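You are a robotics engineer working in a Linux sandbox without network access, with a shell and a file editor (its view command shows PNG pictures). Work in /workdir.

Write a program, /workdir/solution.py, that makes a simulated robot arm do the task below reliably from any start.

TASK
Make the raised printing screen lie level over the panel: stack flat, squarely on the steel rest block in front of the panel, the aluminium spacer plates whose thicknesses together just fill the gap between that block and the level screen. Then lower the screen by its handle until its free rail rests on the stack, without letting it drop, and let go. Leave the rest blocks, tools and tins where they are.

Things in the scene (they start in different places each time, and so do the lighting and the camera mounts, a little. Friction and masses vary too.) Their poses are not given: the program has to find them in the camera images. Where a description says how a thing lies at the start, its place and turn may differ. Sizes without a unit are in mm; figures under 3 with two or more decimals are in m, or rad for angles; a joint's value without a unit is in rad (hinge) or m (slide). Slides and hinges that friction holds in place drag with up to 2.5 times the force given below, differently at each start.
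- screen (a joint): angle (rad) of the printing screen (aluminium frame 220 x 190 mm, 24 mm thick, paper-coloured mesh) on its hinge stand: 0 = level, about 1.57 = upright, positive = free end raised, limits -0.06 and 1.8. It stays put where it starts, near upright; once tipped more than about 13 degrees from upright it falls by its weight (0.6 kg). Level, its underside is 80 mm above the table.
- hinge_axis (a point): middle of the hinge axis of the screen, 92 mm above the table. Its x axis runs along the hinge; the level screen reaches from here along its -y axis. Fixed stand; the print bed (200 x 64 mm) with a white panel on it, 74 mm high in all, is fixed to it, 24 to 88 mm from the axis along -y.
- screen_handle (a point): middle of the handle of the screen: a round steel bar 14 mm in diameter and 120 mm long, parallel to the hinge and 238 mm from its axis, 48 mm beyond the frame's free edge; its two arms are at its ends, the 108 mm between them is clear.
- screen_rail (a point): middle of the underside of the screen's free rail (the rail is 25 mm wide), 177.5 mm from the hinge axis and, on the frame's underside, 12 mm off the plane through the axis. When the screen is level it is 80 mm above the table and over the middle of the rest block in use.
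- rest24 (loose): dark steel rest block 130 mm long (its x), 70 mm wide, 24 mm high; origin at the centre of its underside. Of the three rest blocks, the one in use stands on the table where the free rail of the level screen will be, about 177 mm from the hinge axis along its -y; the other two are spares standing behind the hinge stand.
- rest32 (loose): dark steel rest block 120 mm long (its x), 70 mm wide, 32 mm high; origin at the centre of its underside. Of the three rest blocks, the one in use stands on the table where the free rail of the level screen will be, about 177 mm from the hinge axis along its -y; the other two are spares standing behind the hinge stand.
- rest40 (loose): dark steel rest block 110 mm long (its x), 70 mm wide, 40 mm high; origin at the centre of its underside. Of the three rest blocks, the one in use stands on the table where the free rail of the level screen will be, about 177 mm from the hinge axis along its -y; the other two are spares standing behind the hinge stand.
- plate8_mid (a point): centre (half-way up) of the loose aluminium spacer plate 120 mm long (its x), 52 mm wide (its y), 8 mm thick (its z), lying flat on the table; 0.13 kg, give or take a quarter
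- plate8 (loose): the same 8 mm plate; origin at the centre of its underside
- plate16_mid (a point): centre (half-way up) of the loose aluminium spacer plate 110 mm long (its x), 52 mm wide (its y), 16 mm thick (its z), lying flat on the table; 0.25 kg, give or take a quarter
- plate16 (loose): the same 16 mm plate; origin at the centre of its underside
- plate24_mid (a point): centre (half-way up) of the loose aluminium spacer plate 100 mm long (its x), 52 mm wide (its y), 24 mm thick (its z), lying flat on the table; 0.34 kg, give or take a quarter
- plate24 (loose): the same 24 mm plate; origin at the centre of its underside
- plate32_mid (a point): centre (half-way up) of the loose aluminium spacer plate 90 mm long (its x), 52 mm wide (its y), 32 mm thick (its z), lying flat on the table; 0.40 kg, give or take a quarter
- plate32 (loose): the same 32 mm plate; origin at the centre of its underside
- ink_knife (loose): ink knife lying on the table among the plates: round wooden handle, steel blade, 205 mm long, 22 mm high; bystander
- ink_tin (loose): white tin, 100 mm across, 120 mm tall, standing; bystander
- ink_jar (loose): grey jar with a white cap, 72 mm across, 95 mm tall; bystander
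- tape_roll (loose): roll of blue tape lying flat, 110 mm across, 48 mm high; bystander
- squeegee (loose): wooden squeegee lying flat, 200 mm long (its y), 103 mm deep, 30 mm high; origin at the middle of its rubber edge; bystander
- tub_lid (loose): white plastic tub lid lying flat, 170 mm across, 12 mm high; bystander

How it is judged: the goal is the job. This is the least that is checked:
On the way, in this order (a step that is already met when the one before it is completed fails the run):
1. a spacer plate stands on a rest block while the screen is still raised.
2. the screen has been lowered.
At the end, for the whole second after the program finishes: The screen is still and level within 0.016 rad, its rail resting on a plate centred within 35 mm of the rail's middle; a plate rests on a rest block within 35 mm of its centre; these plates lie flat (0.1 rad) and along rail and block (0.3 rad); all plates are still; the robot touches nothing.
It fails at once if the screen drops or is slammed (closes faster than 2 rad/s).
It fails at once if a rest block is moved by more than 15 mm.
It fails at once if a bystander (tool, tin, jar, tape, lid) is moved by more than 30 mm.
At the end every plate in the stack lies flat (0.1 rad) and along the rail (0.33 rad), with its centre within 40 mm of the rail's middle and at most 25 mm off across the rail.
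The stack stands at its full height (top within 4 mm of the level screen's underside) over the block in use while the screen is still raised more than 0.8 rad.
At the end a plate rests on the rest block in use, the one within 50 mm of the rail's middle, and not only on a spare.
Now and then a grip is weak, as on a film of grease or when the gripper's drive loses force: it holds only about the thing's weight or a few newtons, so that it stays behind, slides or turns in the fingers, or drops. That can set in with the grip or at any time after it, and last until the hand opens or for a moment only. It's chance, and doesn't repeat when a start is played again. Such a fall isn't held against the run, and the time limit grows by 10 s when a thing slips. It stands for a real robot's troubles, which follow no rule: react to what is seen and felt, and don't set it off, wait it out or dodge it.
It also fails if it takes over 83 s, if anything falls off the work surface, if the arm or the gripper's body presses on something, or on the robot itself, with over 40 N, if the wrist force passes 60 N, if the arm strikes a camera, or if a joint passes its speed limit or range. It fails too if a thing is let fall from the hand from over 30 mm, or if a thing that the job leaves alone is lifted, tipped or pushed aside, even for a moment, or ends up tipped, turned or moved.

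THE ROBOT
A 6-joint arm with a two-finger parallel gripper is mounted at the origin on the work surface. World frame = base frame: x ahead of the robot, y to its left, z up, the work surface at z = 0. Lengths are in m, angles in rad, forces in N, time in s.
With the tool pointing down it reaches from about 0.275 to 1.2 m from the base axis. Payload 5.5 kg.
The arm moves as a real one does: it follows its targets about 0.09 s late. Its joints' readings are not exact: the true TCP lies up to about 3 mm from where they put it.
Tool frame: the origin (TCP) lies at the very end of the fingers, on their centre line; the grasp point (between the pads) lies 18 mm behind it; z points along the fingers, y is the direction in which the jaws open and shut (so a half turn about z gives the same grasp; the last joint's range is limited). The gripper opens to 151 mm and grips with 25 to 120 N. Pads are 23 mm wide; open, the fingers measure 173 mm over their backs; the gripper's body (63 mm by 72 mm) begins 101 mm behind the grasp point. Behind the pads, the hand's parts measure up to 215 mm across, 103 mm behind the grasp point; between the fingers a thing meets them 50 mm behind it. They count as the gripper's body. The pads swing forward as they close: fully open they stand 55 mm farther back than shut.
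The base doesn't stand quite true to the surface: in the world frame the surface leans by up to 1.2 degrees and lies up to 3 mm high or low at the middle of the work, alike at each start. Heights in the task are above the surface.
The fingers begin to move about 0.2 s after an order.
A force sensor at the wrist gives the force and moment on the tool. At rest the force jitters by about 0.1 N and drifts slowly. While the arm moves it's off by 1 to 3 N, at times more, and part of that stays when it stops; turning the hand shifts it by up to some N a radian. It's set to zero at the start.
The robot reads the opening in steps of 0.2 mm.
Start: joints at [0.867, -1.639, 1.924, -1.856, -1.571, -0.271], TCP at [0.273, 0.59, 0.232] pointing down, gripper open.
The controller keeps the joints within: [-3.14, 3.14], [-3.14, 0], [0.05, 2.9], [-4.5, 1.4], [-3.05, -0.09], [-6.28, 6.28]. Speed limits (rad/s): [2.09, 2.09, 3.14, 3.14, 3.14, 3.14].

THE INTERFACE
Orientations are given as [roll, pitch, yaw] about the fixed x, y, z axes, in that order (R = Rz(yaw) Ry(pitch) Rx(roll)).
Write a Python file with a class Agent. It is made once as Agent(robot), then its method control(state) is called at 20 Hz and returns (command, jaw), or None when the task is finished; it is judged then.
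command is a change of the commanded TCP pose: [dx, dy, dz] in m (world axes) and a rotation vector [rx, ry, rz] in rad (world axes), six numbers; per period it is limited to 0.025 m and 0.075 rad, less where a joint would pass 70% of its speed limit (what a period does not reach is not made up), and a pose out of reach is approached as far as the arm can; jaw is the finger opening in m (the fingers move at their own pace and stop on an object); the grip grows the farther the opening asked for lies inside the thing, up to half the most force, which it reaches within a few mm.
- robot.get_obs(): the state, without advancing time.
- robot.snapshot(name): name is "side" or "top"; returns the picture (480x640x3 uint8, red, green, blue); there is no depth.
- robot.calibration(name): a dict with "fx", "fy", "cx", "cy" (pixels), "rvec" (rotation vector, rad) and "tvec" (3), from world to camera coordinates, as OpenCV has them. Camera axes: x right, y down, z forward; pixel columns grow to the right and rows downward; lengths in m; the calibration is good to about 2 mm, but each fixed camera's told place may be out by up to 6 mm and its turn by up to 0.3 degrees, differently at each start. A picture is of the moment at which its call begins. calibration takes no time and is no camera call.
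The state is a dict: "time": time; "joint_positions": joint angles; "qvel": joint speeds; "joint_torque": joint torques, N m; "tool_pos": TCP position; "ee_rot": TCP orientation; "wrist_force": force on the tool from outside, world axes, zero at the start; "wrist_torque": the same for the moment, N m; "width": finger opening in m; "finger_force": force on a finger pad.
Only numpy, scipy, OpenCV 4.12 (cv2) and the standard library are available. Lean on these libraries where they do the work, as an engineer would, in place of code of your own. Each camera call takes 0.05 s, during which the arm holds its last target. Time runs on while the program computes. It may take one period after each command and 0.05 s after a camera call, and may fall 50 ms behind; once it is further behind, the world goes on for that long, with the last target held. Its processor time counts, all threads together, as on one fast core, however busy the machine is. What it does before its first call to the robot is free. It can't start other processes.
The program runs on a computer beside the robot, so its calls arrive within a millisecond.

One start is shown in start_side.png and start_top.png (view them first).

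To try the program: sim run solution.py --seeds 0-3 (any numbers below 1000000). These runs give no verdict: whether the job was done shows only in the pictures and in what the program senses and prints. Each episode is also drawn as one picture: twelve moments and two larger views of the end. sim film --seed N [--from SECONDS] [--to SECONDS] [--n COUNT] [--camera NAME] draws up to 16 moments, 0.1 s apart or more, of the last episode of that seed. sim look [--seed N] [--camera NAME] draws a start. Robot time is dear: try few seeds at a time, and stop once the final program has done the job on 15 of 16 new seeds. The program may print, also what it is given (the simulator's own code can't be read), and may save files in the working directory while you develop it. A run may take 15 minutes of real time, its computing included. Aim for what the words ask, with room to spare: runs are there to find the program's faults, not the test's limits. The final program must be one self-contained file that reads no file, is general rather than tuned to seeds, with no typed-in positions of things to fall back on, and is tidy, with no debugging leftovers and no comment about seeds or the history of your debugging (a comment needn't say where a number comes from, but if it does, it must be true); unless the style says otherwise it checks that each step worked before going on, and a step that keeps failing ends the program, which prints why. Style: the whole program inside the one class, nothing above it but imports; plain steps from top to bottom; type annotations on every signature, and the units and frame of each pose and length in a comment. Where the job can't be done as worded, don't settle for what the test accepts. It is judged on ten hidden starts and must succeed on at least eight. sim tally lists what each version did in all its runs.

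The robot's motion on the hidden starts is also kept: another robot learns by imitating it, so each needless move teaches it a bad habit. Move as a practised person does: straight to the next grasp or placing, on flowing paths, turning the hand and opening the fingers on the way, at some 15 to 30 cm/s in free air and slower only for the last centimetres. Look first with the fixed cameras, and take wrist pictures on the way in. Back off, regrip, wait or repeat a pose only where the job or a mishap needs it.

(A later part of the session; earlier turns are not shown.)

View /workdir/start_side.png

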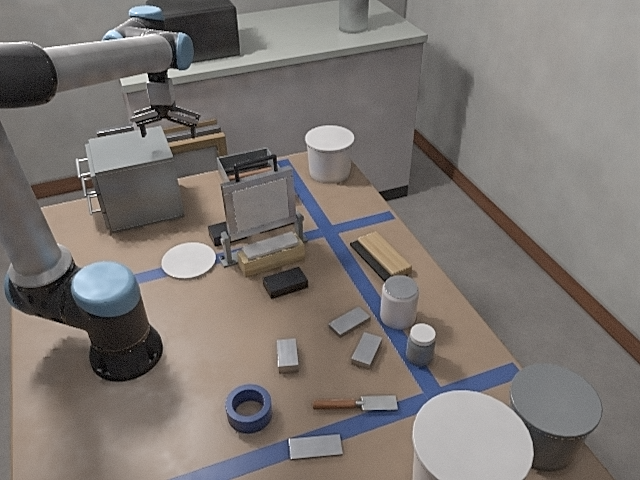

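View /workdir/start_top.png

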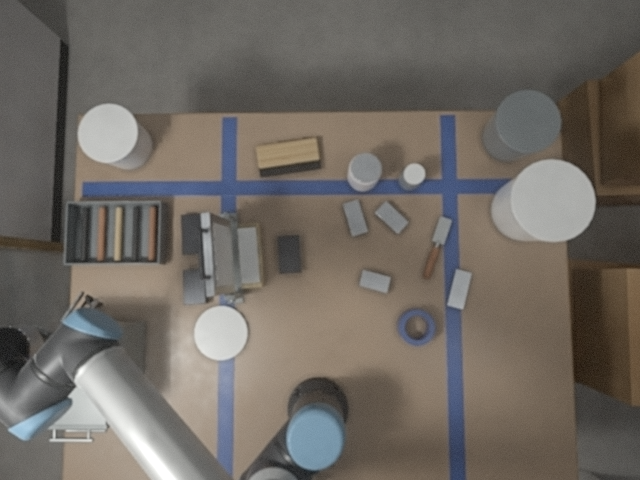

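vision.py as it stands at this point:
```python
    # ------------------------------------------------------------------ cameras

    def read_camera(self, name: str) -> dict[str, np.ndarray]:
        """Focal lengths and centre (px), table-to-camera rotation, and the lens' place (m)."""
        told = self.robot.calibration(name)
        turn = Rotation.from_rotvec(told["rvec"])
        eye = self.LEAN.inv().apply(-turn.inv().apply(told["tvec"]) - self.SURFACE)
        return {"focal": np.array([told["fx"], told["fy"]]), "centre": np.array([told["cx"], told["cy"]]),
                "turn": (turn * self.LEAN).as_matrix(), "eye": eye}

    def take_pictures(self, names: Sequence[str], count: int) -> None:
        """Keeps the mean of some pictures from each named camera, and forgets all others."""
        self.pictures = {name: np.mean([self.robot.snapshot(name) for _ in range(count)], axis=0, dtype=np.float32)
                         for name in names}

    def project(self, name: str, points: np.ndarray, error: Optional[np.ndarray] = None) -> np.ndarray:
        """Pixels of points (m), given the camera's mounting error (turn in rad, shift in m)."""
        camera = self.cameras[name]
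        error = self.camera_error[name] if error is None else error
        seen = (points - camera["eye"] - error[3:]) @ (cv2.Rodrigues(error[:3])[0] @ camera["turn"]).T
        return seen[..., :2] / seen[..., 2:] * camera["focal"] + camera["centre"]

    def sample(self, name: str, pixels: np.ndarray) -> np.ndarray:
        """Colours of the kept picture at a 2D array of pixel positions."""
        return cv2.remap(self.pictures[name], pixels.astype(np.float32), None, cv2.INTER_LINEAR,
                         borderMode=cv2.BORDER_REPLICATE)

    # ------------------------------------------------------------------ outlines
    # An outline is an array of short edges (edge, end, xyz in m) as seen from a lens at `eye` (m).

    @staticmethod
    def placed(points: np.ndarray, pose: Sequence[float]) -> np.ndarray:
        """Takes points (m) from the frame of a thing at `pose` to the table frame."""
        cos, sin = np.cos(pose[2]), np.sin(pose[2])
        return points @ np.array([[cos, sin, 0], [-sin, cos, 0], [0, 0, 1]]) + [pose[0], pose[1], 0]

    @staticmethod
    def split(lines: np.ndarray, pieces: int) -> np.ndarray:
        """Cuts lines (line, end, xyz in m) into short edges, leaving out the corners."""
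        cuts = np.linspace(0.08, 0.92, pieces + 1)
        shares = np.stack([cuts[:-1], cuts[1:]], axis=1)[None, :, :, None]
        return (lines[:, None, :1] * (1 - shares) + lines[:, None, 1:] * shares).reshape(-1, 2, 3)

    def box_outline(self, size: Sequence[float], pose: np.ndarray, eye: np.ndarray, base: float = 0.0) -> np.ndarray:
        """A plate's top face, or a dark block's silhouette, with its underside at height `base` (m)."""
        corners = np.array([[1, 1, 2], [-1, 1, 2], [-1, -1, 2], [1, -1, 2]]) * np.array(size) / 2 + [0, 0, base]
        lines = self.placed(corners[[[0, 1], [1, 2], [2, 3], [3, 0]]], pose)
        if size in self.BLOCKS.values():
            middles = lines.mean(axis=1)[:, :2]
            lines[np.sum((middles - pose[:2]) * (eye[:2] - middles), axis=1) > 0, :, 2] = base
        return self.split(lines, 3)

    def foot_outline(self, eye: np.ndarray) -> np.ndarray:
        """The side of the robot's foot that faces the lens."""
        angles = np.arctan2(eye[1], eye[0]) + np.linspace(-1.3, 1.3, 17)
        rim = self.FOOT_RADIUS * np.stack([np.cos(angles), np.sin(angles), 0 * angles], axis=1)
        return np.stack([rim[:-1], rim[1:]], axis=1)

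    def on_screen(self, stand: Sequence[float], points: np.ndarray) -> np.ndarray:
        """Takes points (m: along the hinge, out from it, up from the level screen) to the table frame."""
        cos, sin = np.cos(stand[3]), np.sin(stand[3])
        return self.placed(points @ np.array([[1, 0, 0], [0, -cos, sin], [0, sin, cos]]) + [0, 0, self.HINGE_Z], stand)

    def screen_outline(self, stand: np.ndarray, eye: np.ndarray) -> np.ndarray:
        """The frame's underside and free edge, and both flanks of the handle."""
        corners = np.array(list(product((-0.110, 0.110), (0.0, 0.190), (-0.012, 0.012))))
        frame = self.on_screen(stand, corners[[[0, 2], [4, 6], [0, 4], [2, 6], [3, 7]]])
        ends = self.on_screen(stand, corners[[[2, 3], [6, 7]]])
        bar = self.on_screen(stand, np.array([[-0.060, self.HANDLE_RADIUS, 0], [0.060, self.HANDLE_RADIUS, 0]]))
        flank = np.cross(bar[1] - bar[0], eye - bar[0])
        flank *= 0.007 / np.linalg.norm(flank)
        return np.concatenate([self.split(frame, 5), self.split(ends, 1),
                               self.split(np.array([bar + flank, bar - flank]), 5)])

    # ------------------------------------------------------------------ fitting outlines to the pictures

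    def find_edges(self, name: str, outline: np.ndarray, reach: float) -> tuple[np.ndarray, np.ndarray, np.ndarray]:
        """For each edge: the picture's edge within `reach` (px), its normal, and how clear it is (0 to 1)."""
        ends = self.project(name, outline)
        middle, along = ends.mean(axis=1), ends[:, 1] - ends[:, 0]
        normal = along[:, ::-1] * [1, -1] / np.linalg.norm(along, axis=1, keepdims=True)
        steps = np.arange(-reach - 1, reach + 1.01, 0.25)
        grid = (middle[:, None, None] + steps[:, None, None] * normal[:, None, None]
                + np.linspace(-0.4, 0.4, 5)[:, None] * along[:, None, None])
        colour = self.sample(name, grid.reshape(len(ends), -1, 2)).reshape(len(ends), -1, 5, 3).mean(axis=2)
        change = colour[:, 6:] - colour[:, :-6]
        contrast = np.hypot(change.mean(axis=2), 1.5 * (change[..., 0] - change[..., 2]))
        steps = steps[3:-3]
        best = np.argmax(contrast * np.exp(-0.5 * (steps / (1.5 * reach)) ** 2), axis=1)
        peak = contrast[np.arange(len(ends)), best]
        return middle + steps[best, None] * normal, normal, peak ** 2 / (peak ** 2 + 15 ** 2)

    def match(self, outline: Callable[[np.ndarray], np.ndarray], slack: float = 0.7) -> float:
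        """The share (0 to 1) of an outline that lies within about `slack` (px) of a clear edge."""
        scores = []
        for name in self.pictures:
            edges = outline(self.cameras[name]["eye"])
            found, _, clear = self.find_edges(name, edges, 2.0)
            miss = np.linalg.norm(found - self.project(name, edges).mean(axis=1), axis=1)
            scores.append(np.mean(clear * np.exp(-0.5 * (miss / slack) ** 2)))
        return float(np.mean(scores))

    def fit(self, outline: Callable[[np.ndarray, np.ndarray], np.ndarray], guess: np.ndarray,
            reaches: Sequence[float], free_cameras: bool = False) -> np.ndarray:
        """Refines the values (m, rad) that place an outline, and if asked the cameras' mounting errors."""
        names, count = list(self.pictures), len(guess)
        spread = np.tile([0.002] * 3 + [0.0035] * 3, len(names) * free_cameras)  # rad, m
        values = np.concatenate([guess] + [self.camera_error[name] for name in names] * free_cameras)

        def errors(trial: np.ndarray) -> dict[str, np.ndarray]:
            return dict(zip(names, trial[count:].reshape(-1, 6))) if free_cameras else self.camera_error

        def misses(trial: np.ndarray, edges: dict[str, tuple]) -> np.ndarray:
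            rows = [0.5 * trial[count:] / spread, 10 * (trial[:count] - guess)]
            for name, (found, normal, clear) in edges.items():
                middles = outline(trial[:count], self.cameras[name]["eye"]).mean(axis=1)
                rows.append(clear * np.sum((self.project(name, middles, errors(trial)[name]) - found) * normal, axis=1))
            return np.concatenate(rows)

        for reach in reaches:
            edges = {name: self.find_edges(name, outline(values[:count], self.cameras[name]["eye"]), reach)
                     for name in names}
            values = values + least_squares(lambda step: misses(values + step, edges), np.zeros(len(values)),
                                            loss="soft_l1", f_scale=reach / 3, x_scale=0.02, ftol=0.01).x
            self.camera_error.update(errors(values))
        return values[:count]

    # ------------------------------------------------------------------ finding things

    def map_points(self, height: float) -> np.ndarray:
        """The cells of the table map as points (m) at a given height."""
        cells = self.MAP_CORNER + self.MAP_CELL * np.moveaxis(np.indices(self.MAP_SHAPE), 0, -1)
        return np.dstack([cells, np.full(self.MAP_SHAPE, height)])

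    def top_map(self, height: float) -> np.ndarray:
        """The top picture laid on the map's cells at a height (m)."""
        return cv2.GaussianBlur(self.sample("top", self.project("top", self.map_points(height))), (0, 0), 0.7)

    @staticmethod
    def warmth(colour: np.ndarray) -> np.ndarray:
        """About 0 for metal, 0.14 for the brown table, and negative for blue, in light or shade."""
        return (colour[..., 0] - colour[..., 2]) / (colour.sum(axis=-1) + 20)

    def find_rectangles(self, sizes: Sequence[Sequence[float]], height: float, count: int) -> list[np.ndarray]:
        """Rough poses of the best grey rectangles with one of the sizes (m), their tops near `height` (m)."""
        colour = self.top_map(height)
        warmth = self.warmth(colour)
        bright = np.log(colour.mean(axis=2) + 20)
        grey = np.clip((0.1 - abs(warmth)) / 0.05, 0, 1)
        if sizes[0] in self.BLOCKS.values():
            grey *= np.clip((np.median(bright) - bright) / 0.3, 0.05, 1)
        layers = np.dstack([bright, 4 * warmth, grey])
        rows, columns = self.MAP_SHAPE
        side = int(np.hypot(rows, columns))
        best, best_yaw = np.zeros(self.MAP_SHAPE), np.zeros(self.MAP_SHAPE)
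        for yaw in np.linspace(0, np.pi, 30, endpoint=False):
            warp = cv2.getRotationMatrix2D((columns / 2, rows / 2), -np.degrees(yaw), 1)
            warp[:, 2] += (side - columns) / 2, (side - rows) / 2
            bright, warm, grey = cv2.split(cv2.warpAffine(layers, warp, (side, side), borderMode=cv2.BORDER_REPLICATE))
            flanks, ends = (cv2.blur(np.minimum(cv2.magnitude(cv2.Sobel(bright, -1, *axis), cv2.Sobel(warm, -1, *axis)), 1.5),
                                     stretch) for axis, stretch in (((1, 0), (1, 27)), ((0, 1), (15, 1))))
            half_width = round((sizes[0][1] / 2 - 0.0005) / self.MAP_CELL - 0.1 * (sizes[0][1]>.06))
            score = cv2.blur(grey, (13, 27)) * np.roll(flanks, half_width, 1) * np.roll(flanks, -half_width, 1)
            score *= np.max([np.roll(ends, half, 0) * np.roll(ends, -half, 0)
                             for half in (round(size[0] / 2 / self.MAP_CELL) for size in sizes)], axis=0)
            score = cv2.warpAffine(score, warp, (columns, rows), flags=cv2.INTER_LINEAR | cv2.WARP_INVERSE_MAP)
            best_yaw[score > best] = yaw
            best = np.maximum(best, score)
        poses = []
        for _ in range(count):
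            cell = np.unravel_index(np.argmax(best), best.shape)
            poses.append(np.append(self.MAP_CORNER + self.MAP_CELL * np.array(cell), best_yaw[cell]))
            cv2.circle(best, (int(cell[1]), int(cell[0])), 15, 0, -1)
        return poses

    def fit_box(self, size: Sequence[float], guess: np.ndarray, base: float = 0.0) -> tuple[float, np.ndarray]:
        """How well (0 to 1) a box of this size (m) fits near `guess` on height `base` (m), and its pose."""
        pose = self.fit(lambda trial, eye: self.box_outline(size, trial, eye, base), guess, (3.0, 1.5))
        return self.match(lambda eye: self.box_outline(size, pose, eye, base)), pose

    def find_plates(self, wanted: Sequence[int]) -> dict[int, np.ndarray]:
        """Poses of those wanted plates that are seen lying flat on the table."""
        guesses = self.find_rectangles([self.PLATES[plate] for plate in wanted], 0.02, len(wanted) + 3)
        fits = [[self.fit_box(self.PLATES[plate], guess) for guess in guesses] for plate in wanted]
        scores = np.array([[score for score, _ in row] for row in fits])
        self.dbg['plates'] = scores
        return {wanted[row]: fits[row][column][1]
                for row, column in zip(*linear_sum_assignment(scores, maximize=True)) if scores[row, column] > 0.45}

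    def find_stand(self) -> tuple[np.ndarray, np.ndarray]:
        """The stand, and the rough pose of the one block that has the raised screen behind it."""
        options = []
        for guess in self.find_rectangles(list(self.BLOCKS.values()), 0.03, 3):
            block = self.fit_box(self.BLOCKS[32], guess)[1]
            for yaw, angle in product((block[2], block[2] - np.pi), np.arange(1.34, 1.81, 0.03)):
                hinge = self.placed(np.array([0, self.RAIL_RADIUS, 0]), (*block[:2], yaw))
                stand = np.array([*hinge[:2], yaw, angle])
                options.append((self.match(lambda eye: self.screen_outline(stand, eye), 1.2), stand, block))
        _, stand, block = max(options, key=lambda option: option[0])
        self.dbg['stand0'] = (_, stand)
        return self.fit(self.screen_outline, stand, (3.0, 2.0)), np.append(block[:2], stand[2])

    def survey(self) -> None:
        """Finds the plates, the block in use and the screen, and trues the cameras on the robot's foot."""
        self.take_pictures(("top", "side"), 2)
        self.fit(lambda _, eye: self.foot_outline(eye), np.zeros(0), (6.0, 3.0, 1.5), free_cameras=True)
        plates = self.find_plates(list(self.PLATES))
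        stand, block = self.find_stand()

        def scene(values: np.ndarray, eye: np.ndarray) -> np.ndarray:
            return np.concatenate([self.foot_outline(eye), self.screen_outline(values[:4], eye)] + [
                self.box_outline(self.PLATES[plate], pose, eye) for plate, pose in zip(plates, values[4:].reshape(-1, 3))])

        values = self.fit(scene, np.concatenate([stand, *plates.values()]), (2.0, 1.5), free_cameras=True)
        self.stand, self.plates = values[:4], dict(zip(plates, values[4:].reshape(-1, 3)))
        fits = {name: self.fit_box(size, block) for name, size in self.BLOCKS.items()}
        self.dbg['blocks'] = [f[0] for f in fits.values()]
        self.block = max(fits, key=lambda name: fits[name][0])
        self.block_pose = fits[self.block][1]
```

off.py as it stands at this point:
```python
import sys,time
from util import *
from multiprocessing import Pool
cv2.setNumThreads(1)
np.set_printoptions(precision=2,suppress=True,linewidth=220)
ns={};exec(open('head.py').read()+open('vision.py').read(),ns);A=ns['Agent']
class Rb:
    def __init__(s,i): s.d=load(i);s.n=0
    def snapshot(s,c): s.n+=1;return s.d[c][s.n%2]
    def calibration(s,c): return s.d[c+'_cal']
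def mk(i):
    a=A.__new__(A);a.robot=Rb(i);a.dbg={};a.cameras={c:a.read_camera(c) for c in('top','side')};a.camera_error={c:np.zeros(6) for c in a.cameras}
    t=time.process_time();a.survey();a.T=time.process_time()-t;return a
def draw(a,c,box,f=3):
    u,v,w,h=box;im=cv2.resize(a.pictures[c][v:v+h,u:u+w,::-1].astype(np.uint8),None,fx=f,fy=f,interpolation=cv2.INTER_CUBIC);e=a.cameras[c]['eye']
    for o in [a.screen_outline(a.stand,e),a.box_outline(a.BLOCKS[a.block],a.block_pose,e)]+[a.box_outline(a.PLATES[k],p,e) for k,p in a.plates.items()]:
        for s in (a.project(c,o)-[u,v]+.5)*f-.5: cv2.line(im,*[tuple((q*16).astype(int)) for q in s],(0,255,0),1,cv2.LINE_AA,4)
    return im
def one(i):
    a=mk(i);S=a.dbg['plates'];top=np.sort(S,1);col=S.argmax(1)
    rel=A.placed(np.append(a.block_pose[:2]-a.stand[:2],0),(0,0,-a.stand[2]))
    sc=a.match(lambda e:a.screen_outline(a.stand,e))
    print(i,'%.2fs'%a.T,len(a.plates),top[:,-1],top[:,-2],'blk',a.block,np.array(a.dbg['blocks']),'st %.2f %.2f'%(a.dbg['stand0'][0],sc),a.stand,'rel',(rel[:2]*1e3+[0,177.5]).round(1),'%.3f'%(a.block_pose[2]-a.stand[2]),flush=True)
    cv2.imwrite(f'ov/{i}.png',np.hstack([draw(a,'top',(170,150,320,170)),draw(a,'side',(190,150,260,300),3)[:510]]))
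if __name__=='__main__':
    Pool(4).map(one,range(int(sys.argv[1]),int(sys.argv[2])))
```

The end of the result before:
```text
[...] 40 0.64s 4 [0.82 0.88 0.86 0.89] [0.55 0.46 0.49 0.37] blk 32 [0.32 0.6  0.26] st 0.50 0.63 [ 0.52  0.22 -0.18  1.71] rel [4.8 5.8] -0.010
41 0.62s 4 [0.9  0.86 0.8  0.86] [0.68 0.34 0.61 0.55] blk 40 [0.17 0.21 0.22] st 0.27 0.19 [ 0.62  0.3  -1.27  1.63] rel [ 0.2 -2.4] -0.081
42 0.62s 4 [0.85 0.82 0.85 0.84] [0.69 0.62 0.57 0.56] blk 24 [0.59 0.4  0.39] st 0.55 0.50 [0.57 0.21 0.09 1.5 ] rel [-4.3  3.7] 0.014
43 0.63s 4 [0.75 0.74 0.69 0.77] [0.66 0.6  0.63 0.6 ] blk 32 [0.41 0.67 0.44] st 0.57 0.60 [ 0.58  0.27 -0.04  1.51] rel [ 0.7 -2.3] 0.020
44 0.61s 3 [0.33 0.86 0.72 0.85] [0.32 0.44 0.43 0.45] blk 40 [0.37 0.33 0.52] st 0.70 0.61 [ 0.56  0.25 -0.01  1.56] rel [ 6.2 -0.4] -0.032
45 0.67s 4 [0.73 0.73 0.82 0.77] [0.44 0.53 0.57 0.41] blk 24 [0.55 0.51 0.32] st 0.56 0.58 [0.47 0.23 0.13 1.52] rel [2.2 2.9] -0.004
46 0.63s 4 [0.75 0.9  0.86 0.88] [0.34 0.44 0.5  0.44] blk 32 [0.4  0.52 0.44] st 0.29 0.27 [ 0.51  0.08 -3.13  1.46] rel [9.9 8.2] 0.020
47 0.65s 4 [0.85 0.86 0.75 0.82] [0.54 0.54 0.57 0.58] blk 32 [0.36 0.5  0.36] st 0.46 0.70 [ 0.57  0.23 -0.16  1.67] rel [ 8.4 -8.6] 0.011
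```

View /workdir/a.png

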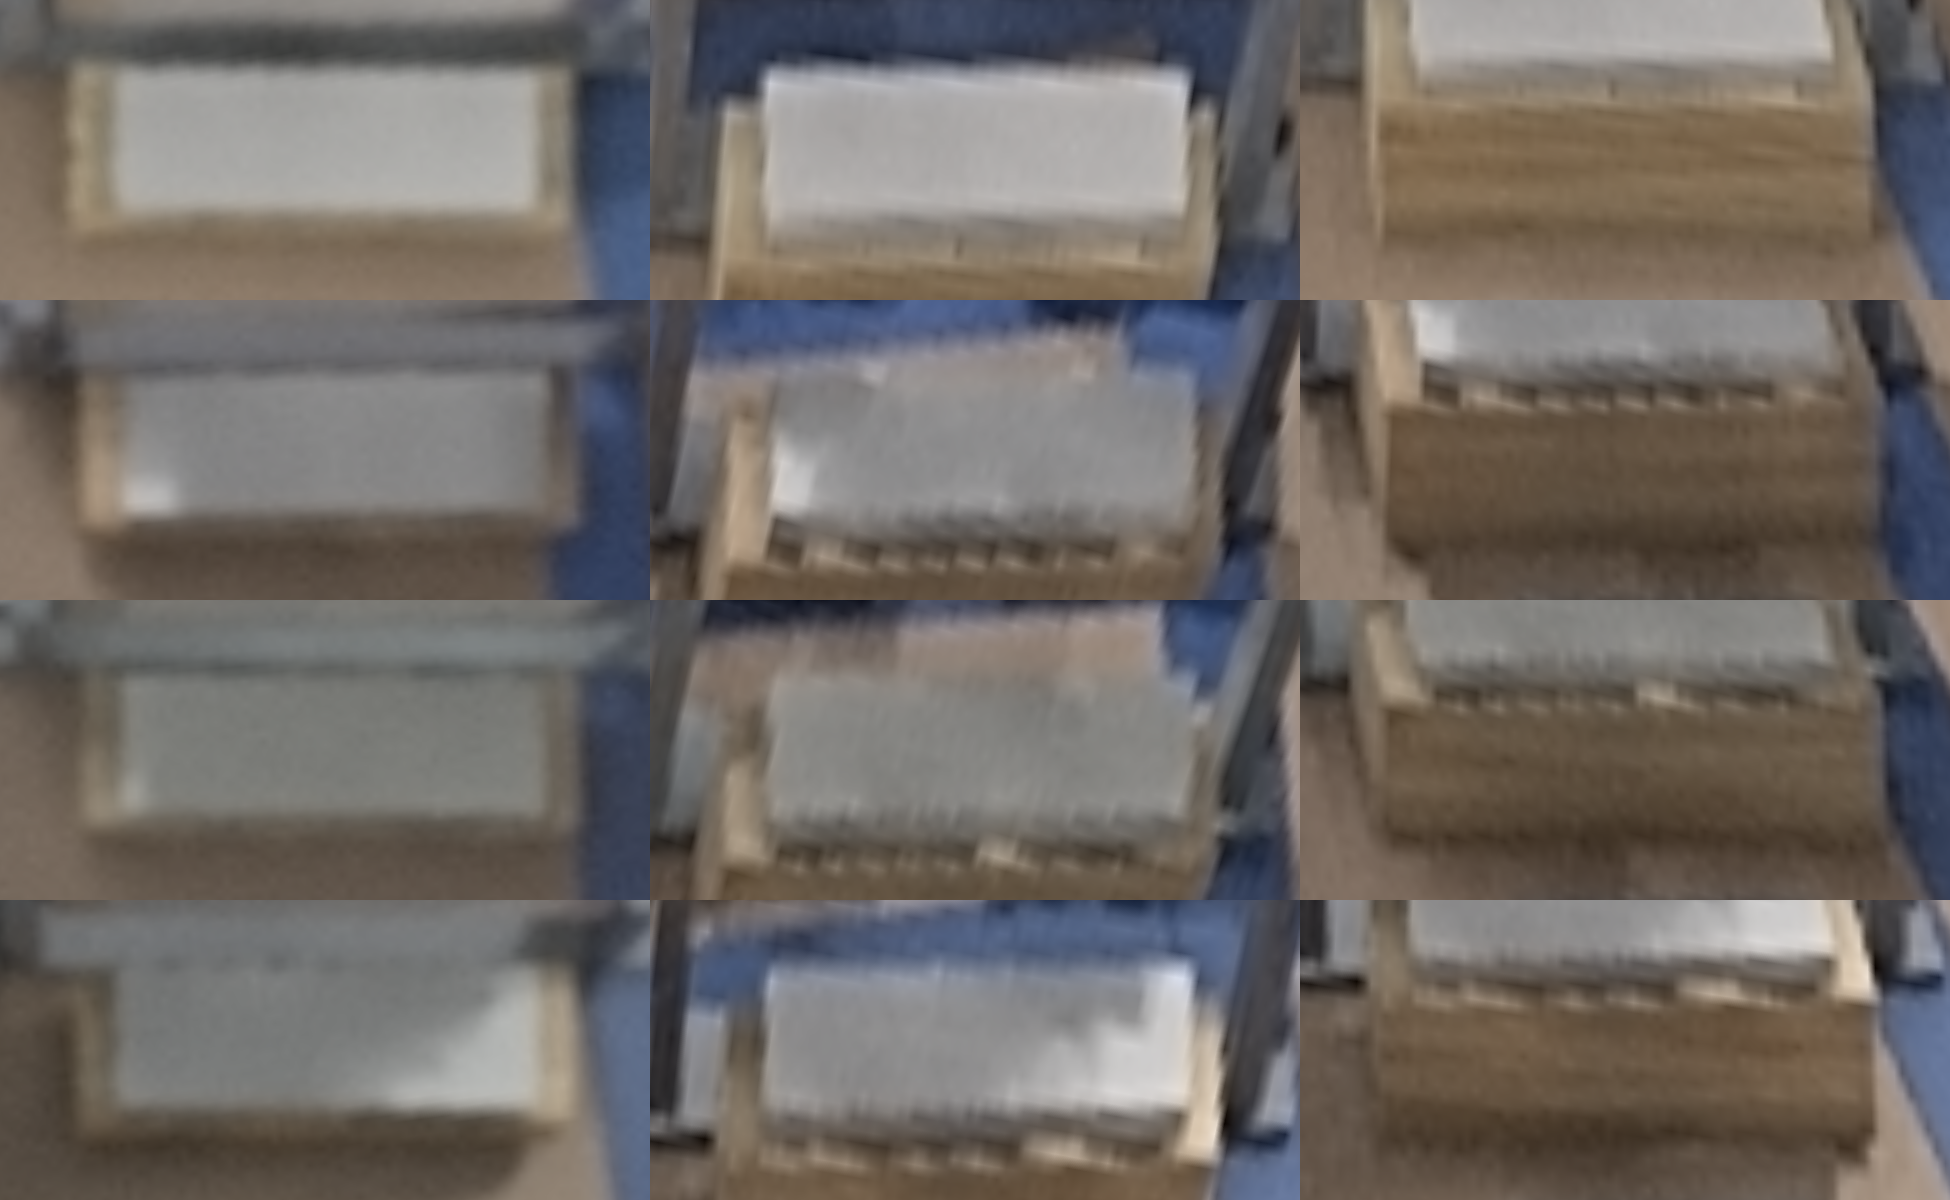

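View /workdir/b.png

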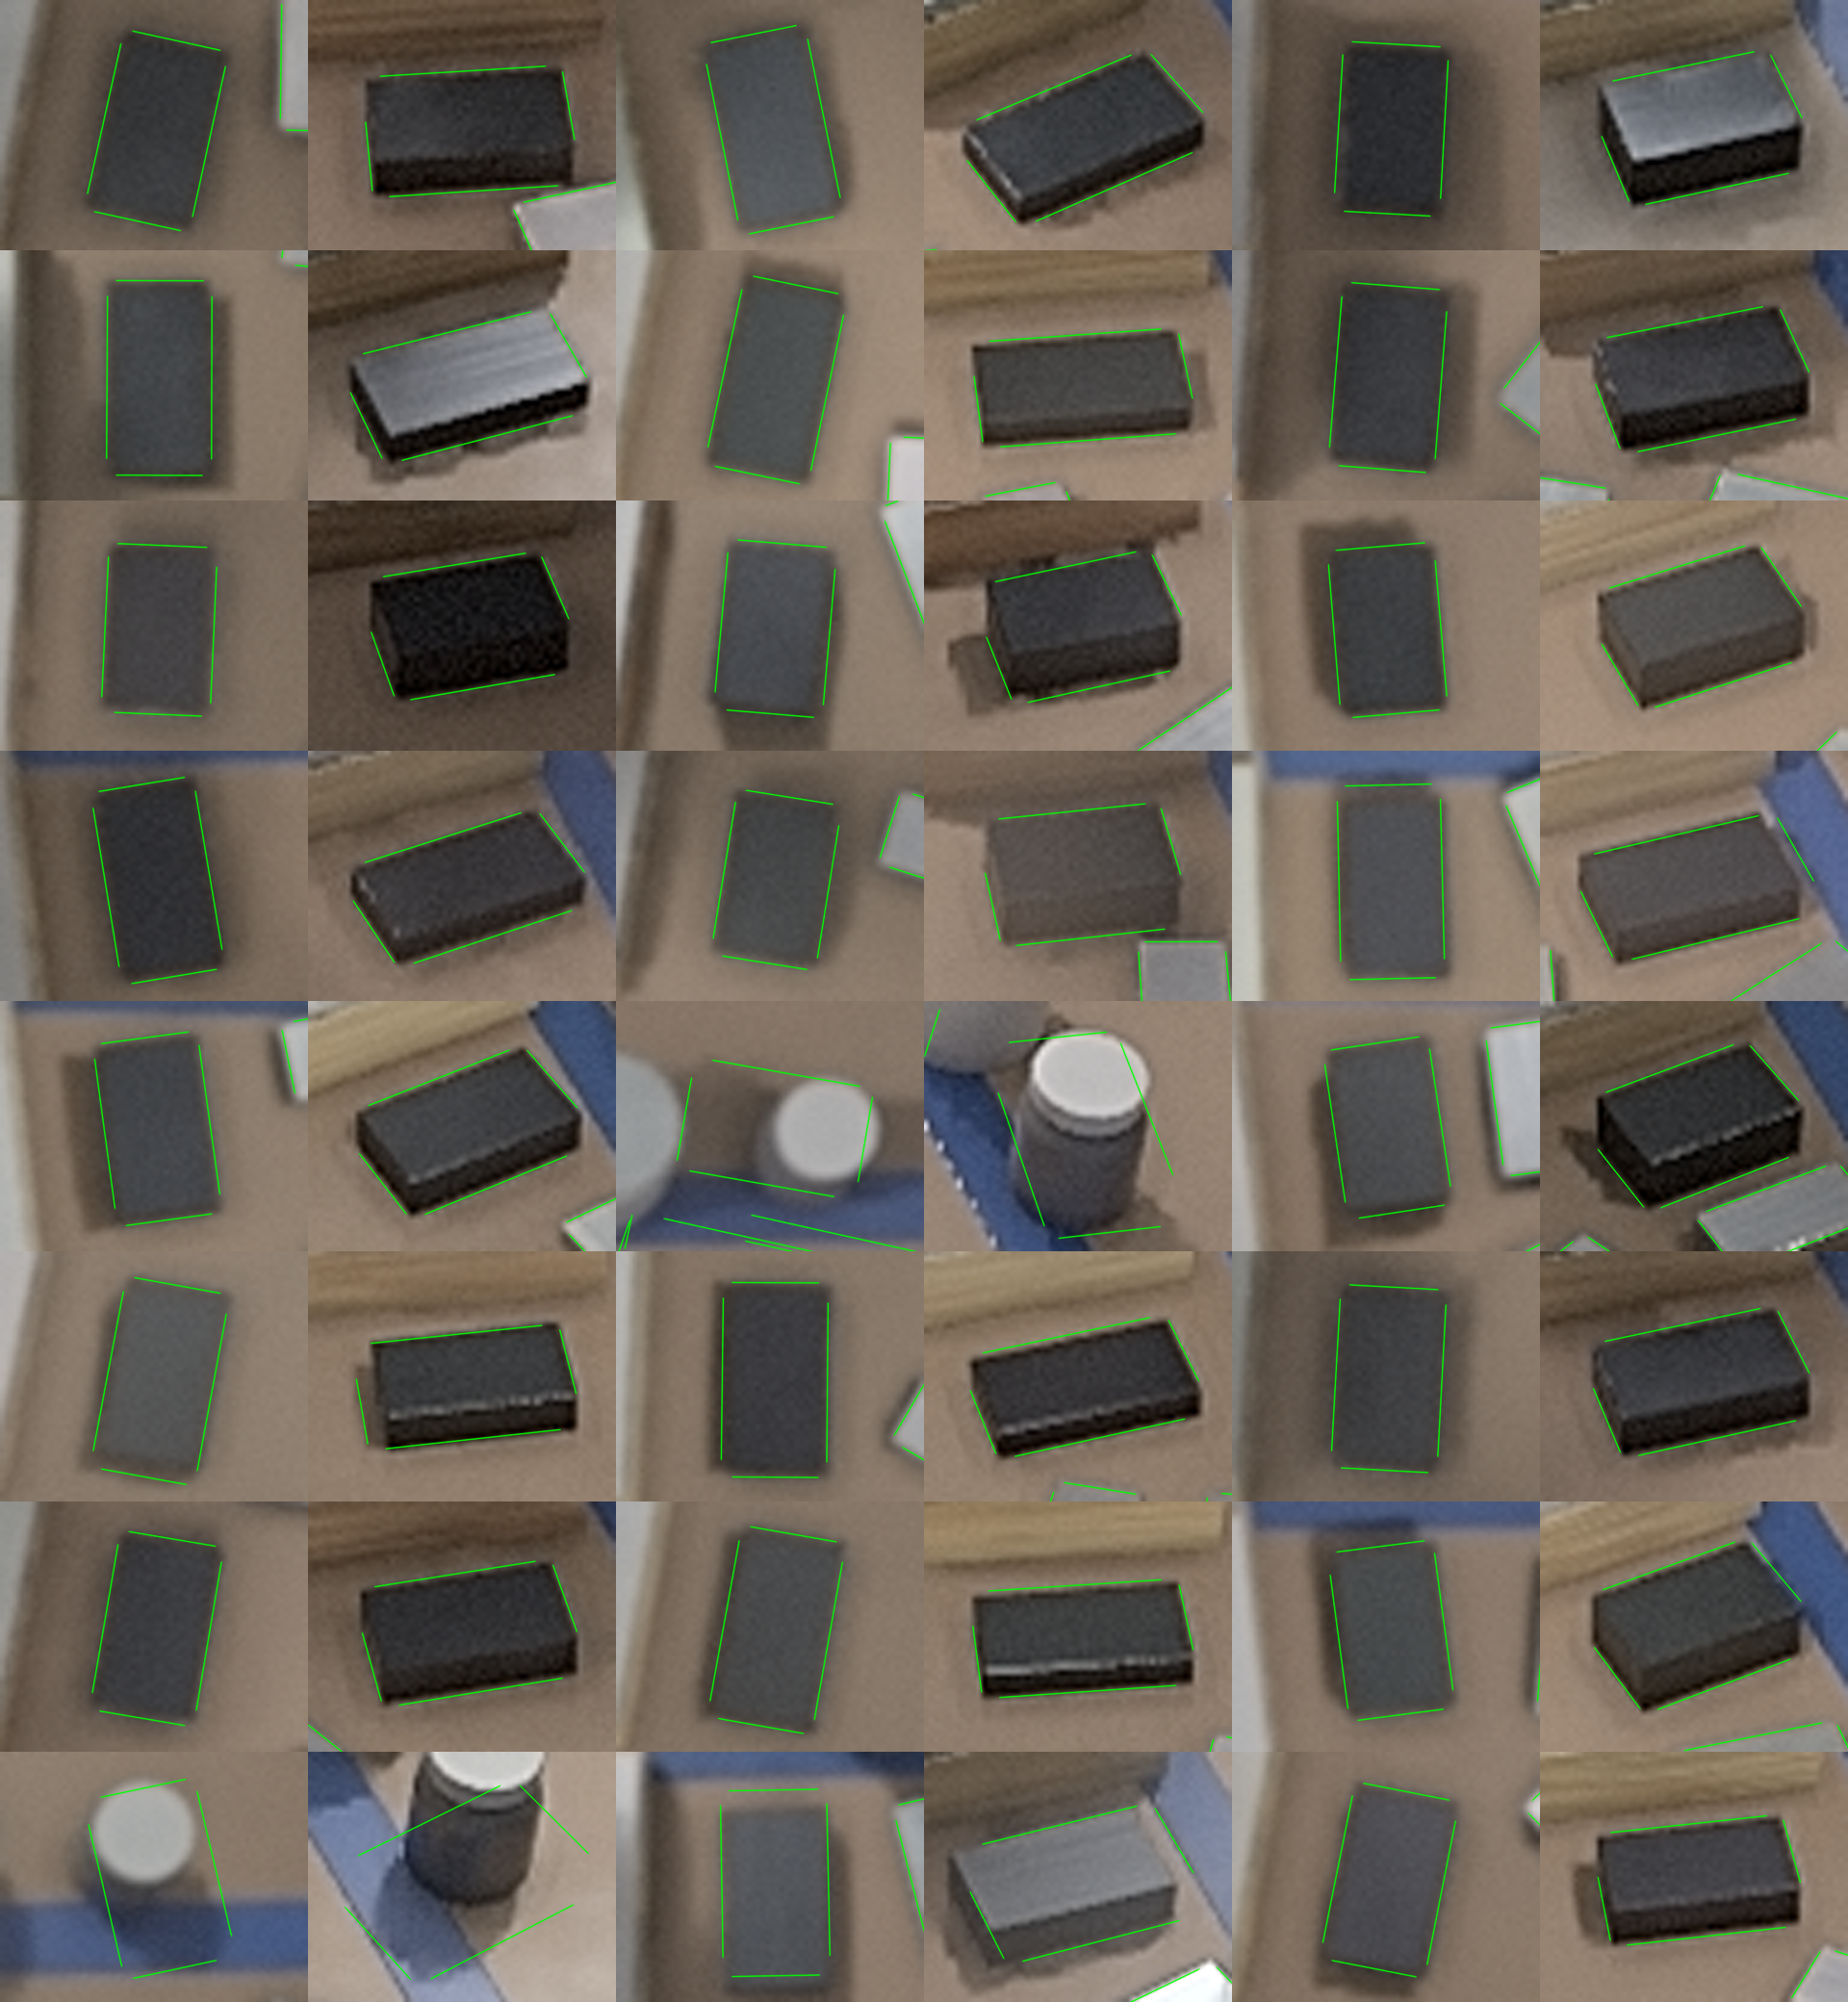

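```bash
cd /workdir; python3 - <<'E'
s=open('vision.py').read()
a=s.index('        colour = self.top_map(height)');b=s.index('        poses = []')
s=s[:a]+'''        colour = self.top_map(height)
        warmth = self.warmth(colour)
        layers = np.dstack([np.log(colour.mean(axis=2) + 20), np.clip(1.2 - abs(warmth + 0.01) / 0.11, 0, 1)])
        rows, columns = self.MAP_SHAPE
        side = int(np.hypot(rows, columns))
        best, best_yaw = np.zeros(self.MAP_SHAPE), np.zeros(self.MAP_SHAPE)

        def facing_edges(image: np.ndarray, axis: int, spans: Sequence[float]) -> np.ndarray:
            step = np.roll(image, 1, axis) - np.roll(image, -1, axis)
            falling, rising = (np.clip(1.5 * abs(step[..., 0]) + sign * step[..., 1], 0, 0.7) for sign in (1, -1))
            return np.max([np.roll(falling, -half, axis) * np.roll(rising, half, axis)
                           for half in (round((span / 2 - 0.0005) / self.MAP_CELL) for span in spans)], axis=0)

        for yaw in np.linspace(0, np.pi, 30, endpoint=False):
            warp = cv2.getRotationMatrix2D((columns / 2, rows / 2), -np.degrees(yaw), 1)
            warp[:, 2] += (side - columns) / 2, (side - rows) / 2
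            turned = cv2.warpAffine(layers, warp, (side, side), borderMode=cv2.BORDER_REPLICATE)
            score = (cv2.blur(turned[..., 1], (13, 27)) * facing_edges(cv2.blur(turned, (2 + 1, 27)), 1, [sizes[0][1]])
                     * facing_edges(cv2.blur(turned, (13, 3)), 0, [size[0] for size in sizes]))
            score = cv2.warpAffine(score, warp, (columns, rows), flags=cv2.INTER_LINEAR | cv2.WARP_INVERSE_MAP)
            best_yaw[score > best] = yaw
            best = np.maximum(best, score)
'''+s[b:]
s=s.replace("(2 + 1, 27)","(3, 27)")
a=s.index('    def find_stand(');b=s.index('    def survey(')
s=s[:a]+'''    def find_stand(self) -> tuple[np.ndarray, np.ndarray]:
        """The stand, and the rough pose of the one block that has the panel and the screen behind it."""
        options = []
        for block in self.find_rectangles(list(self.BLOCKS.values()), 0.03, 6):
            for yaw, along, across in product((block[2], block[2] - np.pi), (-0.007, 0.007), (-0.007, 0.007)):
                hinge = np.append(self.placed(np.array([along, self.RAIL_RADIUS + across, 0]), (*block[:2], yaw))[:2], yaw)
                options.append((self.match(lambda eye: self.bed_outline(hinge, eye), 2.0), hinge, block))
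        fits = [(self.fit(self.bed_outline, hinge, (4.0, 2.0)), block)
                for _, hinge, block in sorted(options, key=lambda option: -option[0])[:10]]
        hinge, block = max(fits, key=lambda fit: self.match(lambda eye: self.bed_outline(fit[0], eye)))
        self.dbg['bed'] = self.match(lambda eye: self.bed_outline(hinge, eye))

        def likeness(stand: np.ndarray) -> float:
            bar = self.on_screen(stand, np.linspace([-0.055, self.HANDLE_RADIUS, 0], [0.055, self.HANDLE_RADIUS, 0], 20))
            shade = np.mean([self.sample(name, self.project(name, bar[None])) for name in self.pictures])
            return self.match(lambda eye: self.screen_outline(stand, eye), 1.0) - shade / 200

        angles = np.arange(1.32, 1.81, 0.01)
        L = np.array([likeness(np.append(hinge, angle)) for angle in angles]); k = L.argmax()
        self.dbg['stand0'] = (L[k] - L[abs(angles - angles[k]) > .06].max(),)
        return np.append(hinge, angles[k]), np.append(block[:2], hinge[2])

'''+s[b:]
s=s.replace('''    def screen_outline(''','''    def bed_outline(self, hinge: np.ndarray, eye: np.ndarray) -> np.ndarray:
        """The panel's top face and the foot of the print bed's front, for a hinge pose."""
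        panel = np.array(list(product((-0.085, 0.085), (-0.084, -0.028), (0.074,))))[[[0, 1], [2, 3], [0, 2], [1, 3]]]
        front = np.array([[[-0.100, -0.088, 0], [0.100, -0.088, 0]]])
        return self.placed(self.split(np.concatenate([panel, front]), 4), hinge)

    def screen_outline(''')
s=s.replace("[self.foot_outline(eye), self.screen_outline(values[:4], eye)] + [","[self.foot_outline(eye), self.bed_outline(values, eye), self.screen_outline(values, eye)] + [")
s=s.replace('''        change = colour[:, 6:] - colour[:, :-6]
        contrast = np.hypot(change.mean(axis=2), 1.5 * (change[..., 0] - change[..., 2]))
''','''        shade = colour.mean(axis=2)
        look = np.dstack([KB * 120 / PW * (shade / 120 + .02) ** PW, KW * self.warmth(colour)])
        contrast = np.linalg.norm(look[:, 6:] - look[:, :-6], axis=2)
''')
s=s.replace('''        fits = {name: self.fit_box(size, block) for name, size in self.BLOCKS.items()}
''','''        fits = {name: max((self.fit_box(size, block + np.append(self.placed(np.array([shift,0,0]),(0,0,block[2]))[:2],0)) for shift in (-.006,0,.006)),key=lambda f:f[0]) for name, size in self.BLOCKS.items()}
''')
open('vision.py','w').write(s)
s=open('off.py').read()
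s=s.replace("ns={};","import os\nns=eval('dict(%s)'%os.environ.get('P','KB=1,PW=1,KW=400'));")
s=s.replace("'st %.2f %.2f'%(","'st %.2f %.2f %.2f'%(a.dbg['bed'],")
s=s.replace("[a.screen_outline(a.stand,e),","[a.screen_outline(a.stand,e),a.bed_outline(a.stand,e),")
s=s.replace("[:510]]))","[:510]]))\n    b=np.sort(a.dbg['blocks']);return a.block,b[-1]-b[-2],(top[:,-1]-top[:,-2]).min(),top[:,-1].min(),a.dbg['bed'],a.dbg['stand0'][0]")
s=s.replace("    Pool(4).map(one,range(int(sys.argv[1]),int(sys.argv[2])))","    r=np.array(Pool(4).map(one,range(int(sys.argv[1]),int(sys.argv[2]))));print('99 SUM',''.join(str(int(b//8)) for b in r[:,0]),r[:,1:].mean(0),np.percentile(r[:,1:],10,axis=0),r[:,1:].min(0))")
open('off.py','w').write(s)
E
export OMP_NUM_THREADS=1; python3 off.py 0 48 | sort -n; for P in KB=1,PW=.5,KW=400 KB=1,PW=.2,KW=400 KB=.5,PW=.5,KW=600 KB=1,PW=2,KW=300 KB=1,PW=1,KW=200 KB=.5,PW=1,KW=600; do echo $P; P=$P python3 off.py 0 48 | grep SUM; done
```

```text
0 0.97s 4 [0.83 0.88 0.83 0.84] [0.43 0.58 0.35 0.33] blk 32 [0.32 0.62 0.35] st 0.59 0.29 0.64 [ 0.55  0.15 -0.18  1.48] rel [2.8 2.9] -0.033
1 0.87s 4 [0.76 0.73 0.74 0.71] [0.57 0.49 0.56 0.6 ] blk 24 [0.6  0.51 0.42] st 0.54 0.20 0.46 [0.52 0.15 0.18 1.59] rel [-0.8  0.5] -0.003
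2 0.93s 4 [0.72 0.69 0.75 0.62] [0.53 0.56 0.45 0.51] blk 40 [0.39 0.39 0.54] st 0.52 0.26 0.52 [0.57 0.18 0.   1.57] rel [2.6 2.3] -0.046
3 1.01s 4 [0.79 0.71 0.85 0.77] [0.35 0.46 0.44 0.35] blk 24 [0.56 0.34 0.32] st 0.53 0.32 0.58 [0.52 0.18 0.04 1.67] rel [-4.5  0.5] -0.004
4 0.90s 4 [0.81 0.86 0.88 0.88] [0.58 0.62 0.64 0.57] blk 24 [0.7  0.45 0.48] st 0.69 0.10 0.62 [ 0.58  0.21 -0.16  1.58] rel [ 1.8 -0. ] -0.021
5 0.94s 4 [0.79 0.83 0.86 0.78] [0.57 0.6  0.53 0.54] blk 32 [0.36 0.62 0.36] st 0.47 0.17 0.61 [ 0.59  0.2  -0.09  1.64] rel [-3.4  0.3] -0.018
6 0.96s 4 [0.83 0.86 0.82 0.86] [0.43 0.61 0.56 0.5 ] blk 40 [0.42 0.42 0.58] st 0.73 0.14 0.47 [ 0.53  0.23 -0.04  1.58] rel [5.8 0.8] 0.008
7 0.88s 4 [0.88 0.89 0.85 0.87] [0.55 0.54 0.52 0.5 ] blk 40 [0.43 0.45 0.49] st 0.69 0.25 0.58 [ 0.56  0.22 -0.11  1.62] rel [-2.4  1.8] 0.012
8 0.87s 4 [0.86 0.88 0.83 0.82] [0.47 0.6  0.5  0.55] blk 40 [0.54 0.55 0.7 ] st 0.67 0.31 0.64 [0.47 0.22 0.11 1.54] rel [ 5.  -0.4] -0.004
9 1.00s 4 [0.86 0.8  0.8  0.84] [0.45 0.44 0.62 0.48] blk 24 [0.65 0.48 0.39] st 0.47 0.46 0.60 [0.57 0.2  0.13 1.51] rel [1.2 2.1] 0.013
10 0.92s 4 [0.86 0.92 0.87 0.86] [0.72 0.65 0.65 0.64] blk 40 [0.36 0.27 0.52] st 0.62 0.29 0.57 [ 0.58  0.19 -0.13  1.58] rel [-0.1 -2.8] -0.005
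11 0.95s 4 [0.86 0.85 0.8  0.84] [0.47 0.46 0.43 0.4 ] blk 24 [0.64 0.49 0.46] st 0.71 0.31 0.56 [0.58 0.15 0.03 1.58] rel [12.5  5.2] -0.013
12 0.92s 4 [0.82 0.76 0.7  0.71] [0.54 0.54 0.55 0.49] blk 32 [0.59 0.71 0.53] st 0.53 0.10 0.64 [0.57 0.16 0.14 1.48] rel [-5.8  1.1] -0.003
13 0.95s 4 [0.8  0.88 0.83 0.87] [0.61 0.7  0.64 0.65] blk 24 [0.43 0.36 0.29] st 0.50 0.24 0.61 [ 0.56  0.23 -0.1   1.58] rel [-3.3  4.5] -0.038
14 0.93s 4 [0.85 0.87 0.78 0.84] [0.53 0.58 0.52 0.37] blk 40 [0.47 0.4  0.59] st 0.65 0.06 0.55 [0.56 0.21 0.16 1.54] rel [1.6 0.1] -0.000
15 0.90s 4 [0.73 0.73 0.77 0.71] [0.47 0.68 0.54 0.33] blk 24 [0.58 0.49 0.4 ] st 0.63 0.08 0.56 [ 0.55  0.23 -0.18  1.67] rel [-4.2  2. ] 0.019
16 0.90s 4 [0.72 0.77 0.74 0.8 ] [0.54 0.63 0.57 0.43] blk 24 [0.61 0.4  0.37] st 0.63 0.03 0.58 [ 0.55  0.21 -0.05  1.51] rel [ 0.5 -0.1] 0.011
17 0.88s 4 [0.86 0.84 0.88 0.9 ] [0.51 0.52 0.6  0.3 ] blk 32 [0.33 0.57 0.32] st 0.47 0.48 0.64 [ 0.57  0.19 -0.04  1.53] rel [-3.2 -0.2] -0.000
18 0.86s 4 [0.9  0.93 0.8  0.9 ] [0.6  0.56 0.65 0.36] blk 32 [0.35 0.63 0.44] st 0.68 0.23 0.52 [ 0.58  0.14 -0.16  1.64] rel [5.8 0.9] 0.008
19 0.88s 4 [0.88 0.83 0.87 0.82] [0.64 0.35 0.63 0.59] blk 24 [0.68 0.29 0.31] st 0.68 0.02 0.56 [ 0.55  0.21 -0.17  1.33] rel [-1.9  2. ] 0.000
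20 0.88s 4 [0.83 0.86 0.81 0.83] [0.7  0.67 0.6  0.49] blk 40 [0.29 0.55 0.56] st 0.67 0.28 0.54 [0.58 0.14 0.13 1.52] rel [4.7 2.5] -0.003
21 0.96s 4 [0.84 0.75 0.75 0.78] [0.47 0.42 0.63 0.61] blk 40 [0.53 0.39 0.57] st 0.50 0.11 0.51 [ 0.55  0.23 -0.16  1.5 ] rel [1.3 6.3] 0.003
22 0.98s 4 [0.89 0.89 0.89 0.83] [0.39 0.54 0.48 0.44] blk 32 [0.32 0.41 0.33] st 0.42 0.29 0.44 [ 0.58  0.12 -0.01  1.52] rel [23.   2.5] 0.002
23 0.94s 4 [0.76 0.83 0.81 0.89] [0.71 0.47 0.46 0.41] blk 32 [0.45 0.62 0.45] st 0.64 0.14 0.56 [ 0.56  0.23 -0.16  1.56] rel [2.4 2.7] -0.005
24 0.87s 4 [0.85 0.85 0.88 0.86] [0.3  0.49 0.49 0.3 ] blk 24 [0.45 0.42 0.28] st 0.58 0.45 0.52 [0.55 0.15 0.01 1.63] rel [1.8 2.4] -0.035
25 0.88s 4 [0.75 0.8  0.73 0.78] [0.48 0.55 0.58 0.36] blk 32 [0.45 0.61 0.46] st 0.58 0.01 0.37 [0.56 0.19 0.09 1.56] rel [4.2 0.8] 0.012
26 0.89s 4 [0.81 0.78 0.84 0.76] [0.64 0.58 0.57 0.6 ] blk 24 [0.53 0.42 0.4 ] st 0.61 0.23 0.49 [0.57 0.21 0.09 1.54] rel [-2.4 -2.6] -0.004
27 0.86s 4 [0.7  0.79 0.78 0.72] [0.53 0.42 0.52 0.44] blk 24 [0.65 0.53 0.32] st 0.64 0.25 0.55 [ 0.58  0.17 -0.07  1.61] rel [4.6 1.1] -0.008
28 0.93s 4 [0.67 0.67 0.74 0.68] [0.62 0.43 0.55 0.53] blk 40 [0.42 0.49 0.64] st 0.55 0.15 0.58 [ 0.58  0.17 -0.18  1.6 ] rel [-5.5  0.2] -0.005
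29 0.93s 4 [0.73 0.8  0.73 0.71] [0.6  0.65 0.6  0.48] blk 32 [0.23 0.25 0.19] st 0.19 0.03 0.08 [ 0.73 -0.07 -0.08  1.7 ] rel [22.1 -2.1] 0.012
30 0.94s 4 [0.84 0.85 0.79 0.75] [0.62 0.47 0.46 0.31] blk 24 [0.65 0.45 0.32] st 0.65 0.13 0.50 [0.56 0.19 0.06 1.73] rel [-6.1  1.9] -0.009
31 0.89s 4 [0.84 0.85 0.8  0.83] [0.67 0.52 0.63 0.6 ] blk 40 [0.39 0.45 0.55] st 0.67 0.33 0.58 [ 0.58  0.15 -0.01  1.63] rel [ 3.1 -1. ] -0.007
32 0.97s 4 [0.9  0.88 0.89 0.86] [0.45 0.52 0.4  0.54] blk 24 [0.47 0.39 0.3 ] st 0.46 0.42 0.56 [ 0.6   0.17 -0.09  1.51] rel [ 3.3 -0.6] -0.027
33 0.92s 4 [0.83 0.87 0.84 0.84] [0.55 0.62 0.42 0.6 ] blk 40 [0.41 0.37 0.53] st 0.68 0.16 0.56 [ 0.47  0.29 -0.09  1.69] rel [ 0.8 -0.8] 0.015
34 0.95s 4 [0.7  0.64 0.81 0.77] [0.52 0.48 0.56 0.43] blk 24 [0.37 0.29 0.32] st 0.62 0.08 0.53 [0.59 0.12 0.19 1.54] rel [-3.4  0.5] -0.052
35 1.00s 4 [0.76 0.68 0.72 0.66] [0.47 0.63 0.44 0.37] blk 24 [0.59 0.42 0.39] st 0.56 0.08 0.56 [ 0.56  0.16 -0.08  1.53] rel [-0.2 -0.8] 0.006
36 0.91s 4 [0.89 0.88 0.87 0.88] [0.63 0.57 0.64 0.59] blk 32 [0.33 0.58 0.4 ] st 0.72 0.19 0.53 [ 0.59  0.14 -0.03  1.61] rel [-4.  -2.4] 0.019
37 0.96s 4 [0.84 0.85 0.89 0.89] [0.59 0.66 0.68 0.57] blk 32 [0.37 0.59 0.4 ] st 0.52 0.35 0.58 [0.51 0.28 0.09 1.67] rel [-1.8  0.7] 0.001
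38 0.95s 4 [0.86 0.85 0.83 0.8 ] [0.54 0.54 0.43 0.59] blk 24 [0.57 0.45 0.29] st 0.68 0.08 0.55 [0.45 0.28 0.06 1.47] rel [ 3.8 -1.6] 0.015
39 0.95s 4 [0.86 0.79 0.84 0.8 ] [0.59 0.43 0.48 0.4 ] blk 24 [0.63 0.56 0.44] st 0.56 0.06 0.50 [0.54 0.22 0.11 1.61] rel [-0.9  4.8] 0.025
40 0.92s 4 [0.82 0.84 0.85 0.88] [0.56 0.37 0.49 0.33] blk 32 [0.31 0.59 0.33] st 0.56 0.37 0.60 [ 0.52  0.22 -0.17  1.71] rel [2.8 5.7] -0.010
41 0.88s 4 [0.9  0.86 0.81 0.87] [0.64 0.34 0.6  0.55] blk 32 [0.19 0.23 0.2 ] st 0.20 0.03 0.05 [ 0.73 -0.49 -3.15  1.42] rel [19.2 -9.2] -0.107
42 0.91s 4 [0.84 0.82 0.85 0.85] [0.7  0.63 0.58 0.54] blk 24 [0.54 0.4  0.42] st 0.63 0.07 0.46 [0.57 0.21 0.09 1.49] rel [-6.3  4.1] 0.011
43 0.94s 4 [0.74 0.71 0.68 0.72] [0.62 0.58 0.61 0.61] blk 32 [0.35 0.64 0.41] st 0.58 0.30 0.58 [ 0.58  0.27 -0.03  1.51] rel [-2.5 -1.4] 0.010
44 0.91s 4 [0.81 0.87 0.78 0.85] [0.31 0.55 0.55 0.44] blk 40 [0.38 0.39 0.53] st 0.42 0.40 0.59 [ 0.56  0.25 -0.01  1.56] rel [ 3.8 -0.4] -0.041
45 0.99s 4 [0.75 0.76 0.85 0.77] [0.39 0.53 0.56 0.41] blk 24 [0.57 0.49 0.23] st 0.53 0.23 0.58 [0.47 0.23 0.14 1.51] rel [0.4 0.6] -0.004
46 0.96s 4 [0.74 0.89 0.85 0.85] [0.36 0.37 0.51 0.31] blk 40 [0.31 0.31 0.34] st 0.22 0.03 0.12 [ 0.7   0.1  -2.99  1.54] rel [10.2 14. ] -0.042
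47 0.96s 4 [0.85 0.85 0.72 0.81] [0.55 0.59 0.57 0.56] blk 32 [0.39 0.48 0.23] st 0.62 0.53 0.70 [ 0.57  0.23 -0.16  1.66] rel [ 7.5 -9.1] 0.003
99 SUM 435334555353435334435544343354353533443344345354 [0.14 0.2  0.77 0.57 0.21] [0.04 0.1  0.69 0.45 0.03] [0.02 0.05 0.62 0.19 0.01]
KB=1,PW=.5,KW=400
99 SUM 435334555353435334435544343353353533443344345354 [0.13 0.16 0.73 0.54 0.21] [0.06 0.05 0.62 0.45 0.03] [0.   0.02 0.6  0.21 0.  ]
KB=1,PW=.2,KW=400
99 SUM 435334555353435334434544343353353533443344345354 [0.12 0.15 0.71 0.52 0.2 ] [0.04 0.04 0.63 0.44 0.03] [0.01 0.   0.56 0.21 0.  ]
KB=.5,PW=.5,KW=600
99 SUM 545335455353345334534545443453354533454344355333 [0.06 0.1  0.6  0.44 0.18] [0.01 0.01 0.51 0.35 0.02] [0.   0.   0.37 0.15 0.  ]
KB=1,PW=2,KW=300
99 SUM 435334555353435334435334343354353533443344345354 [0.12 0.2  0.78 0.57 0.21] [0.03 0.07 0.67 0.39 0.05] [0.   0.   0.57 0.15 0.01]
KB=1,PW=1,KW=200
99 SUM 435334555354435334435354343355353533443344345354 [0.14 0.2  0.77 0.56 0.21] [0.03 0.09 0.68 0.44 0.03] [0.01 0.04 0.61 0.18 0.01]
KB=.5,PW=1,KW=600
99 SUM 545335355353333345544545444453434544544344455433 [0.07 0.05 0.49 0.36 0.16] [0.02 0.01 0.36 0.25 0.02] [0.   0.   0.29 0.2  0.  ]
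```

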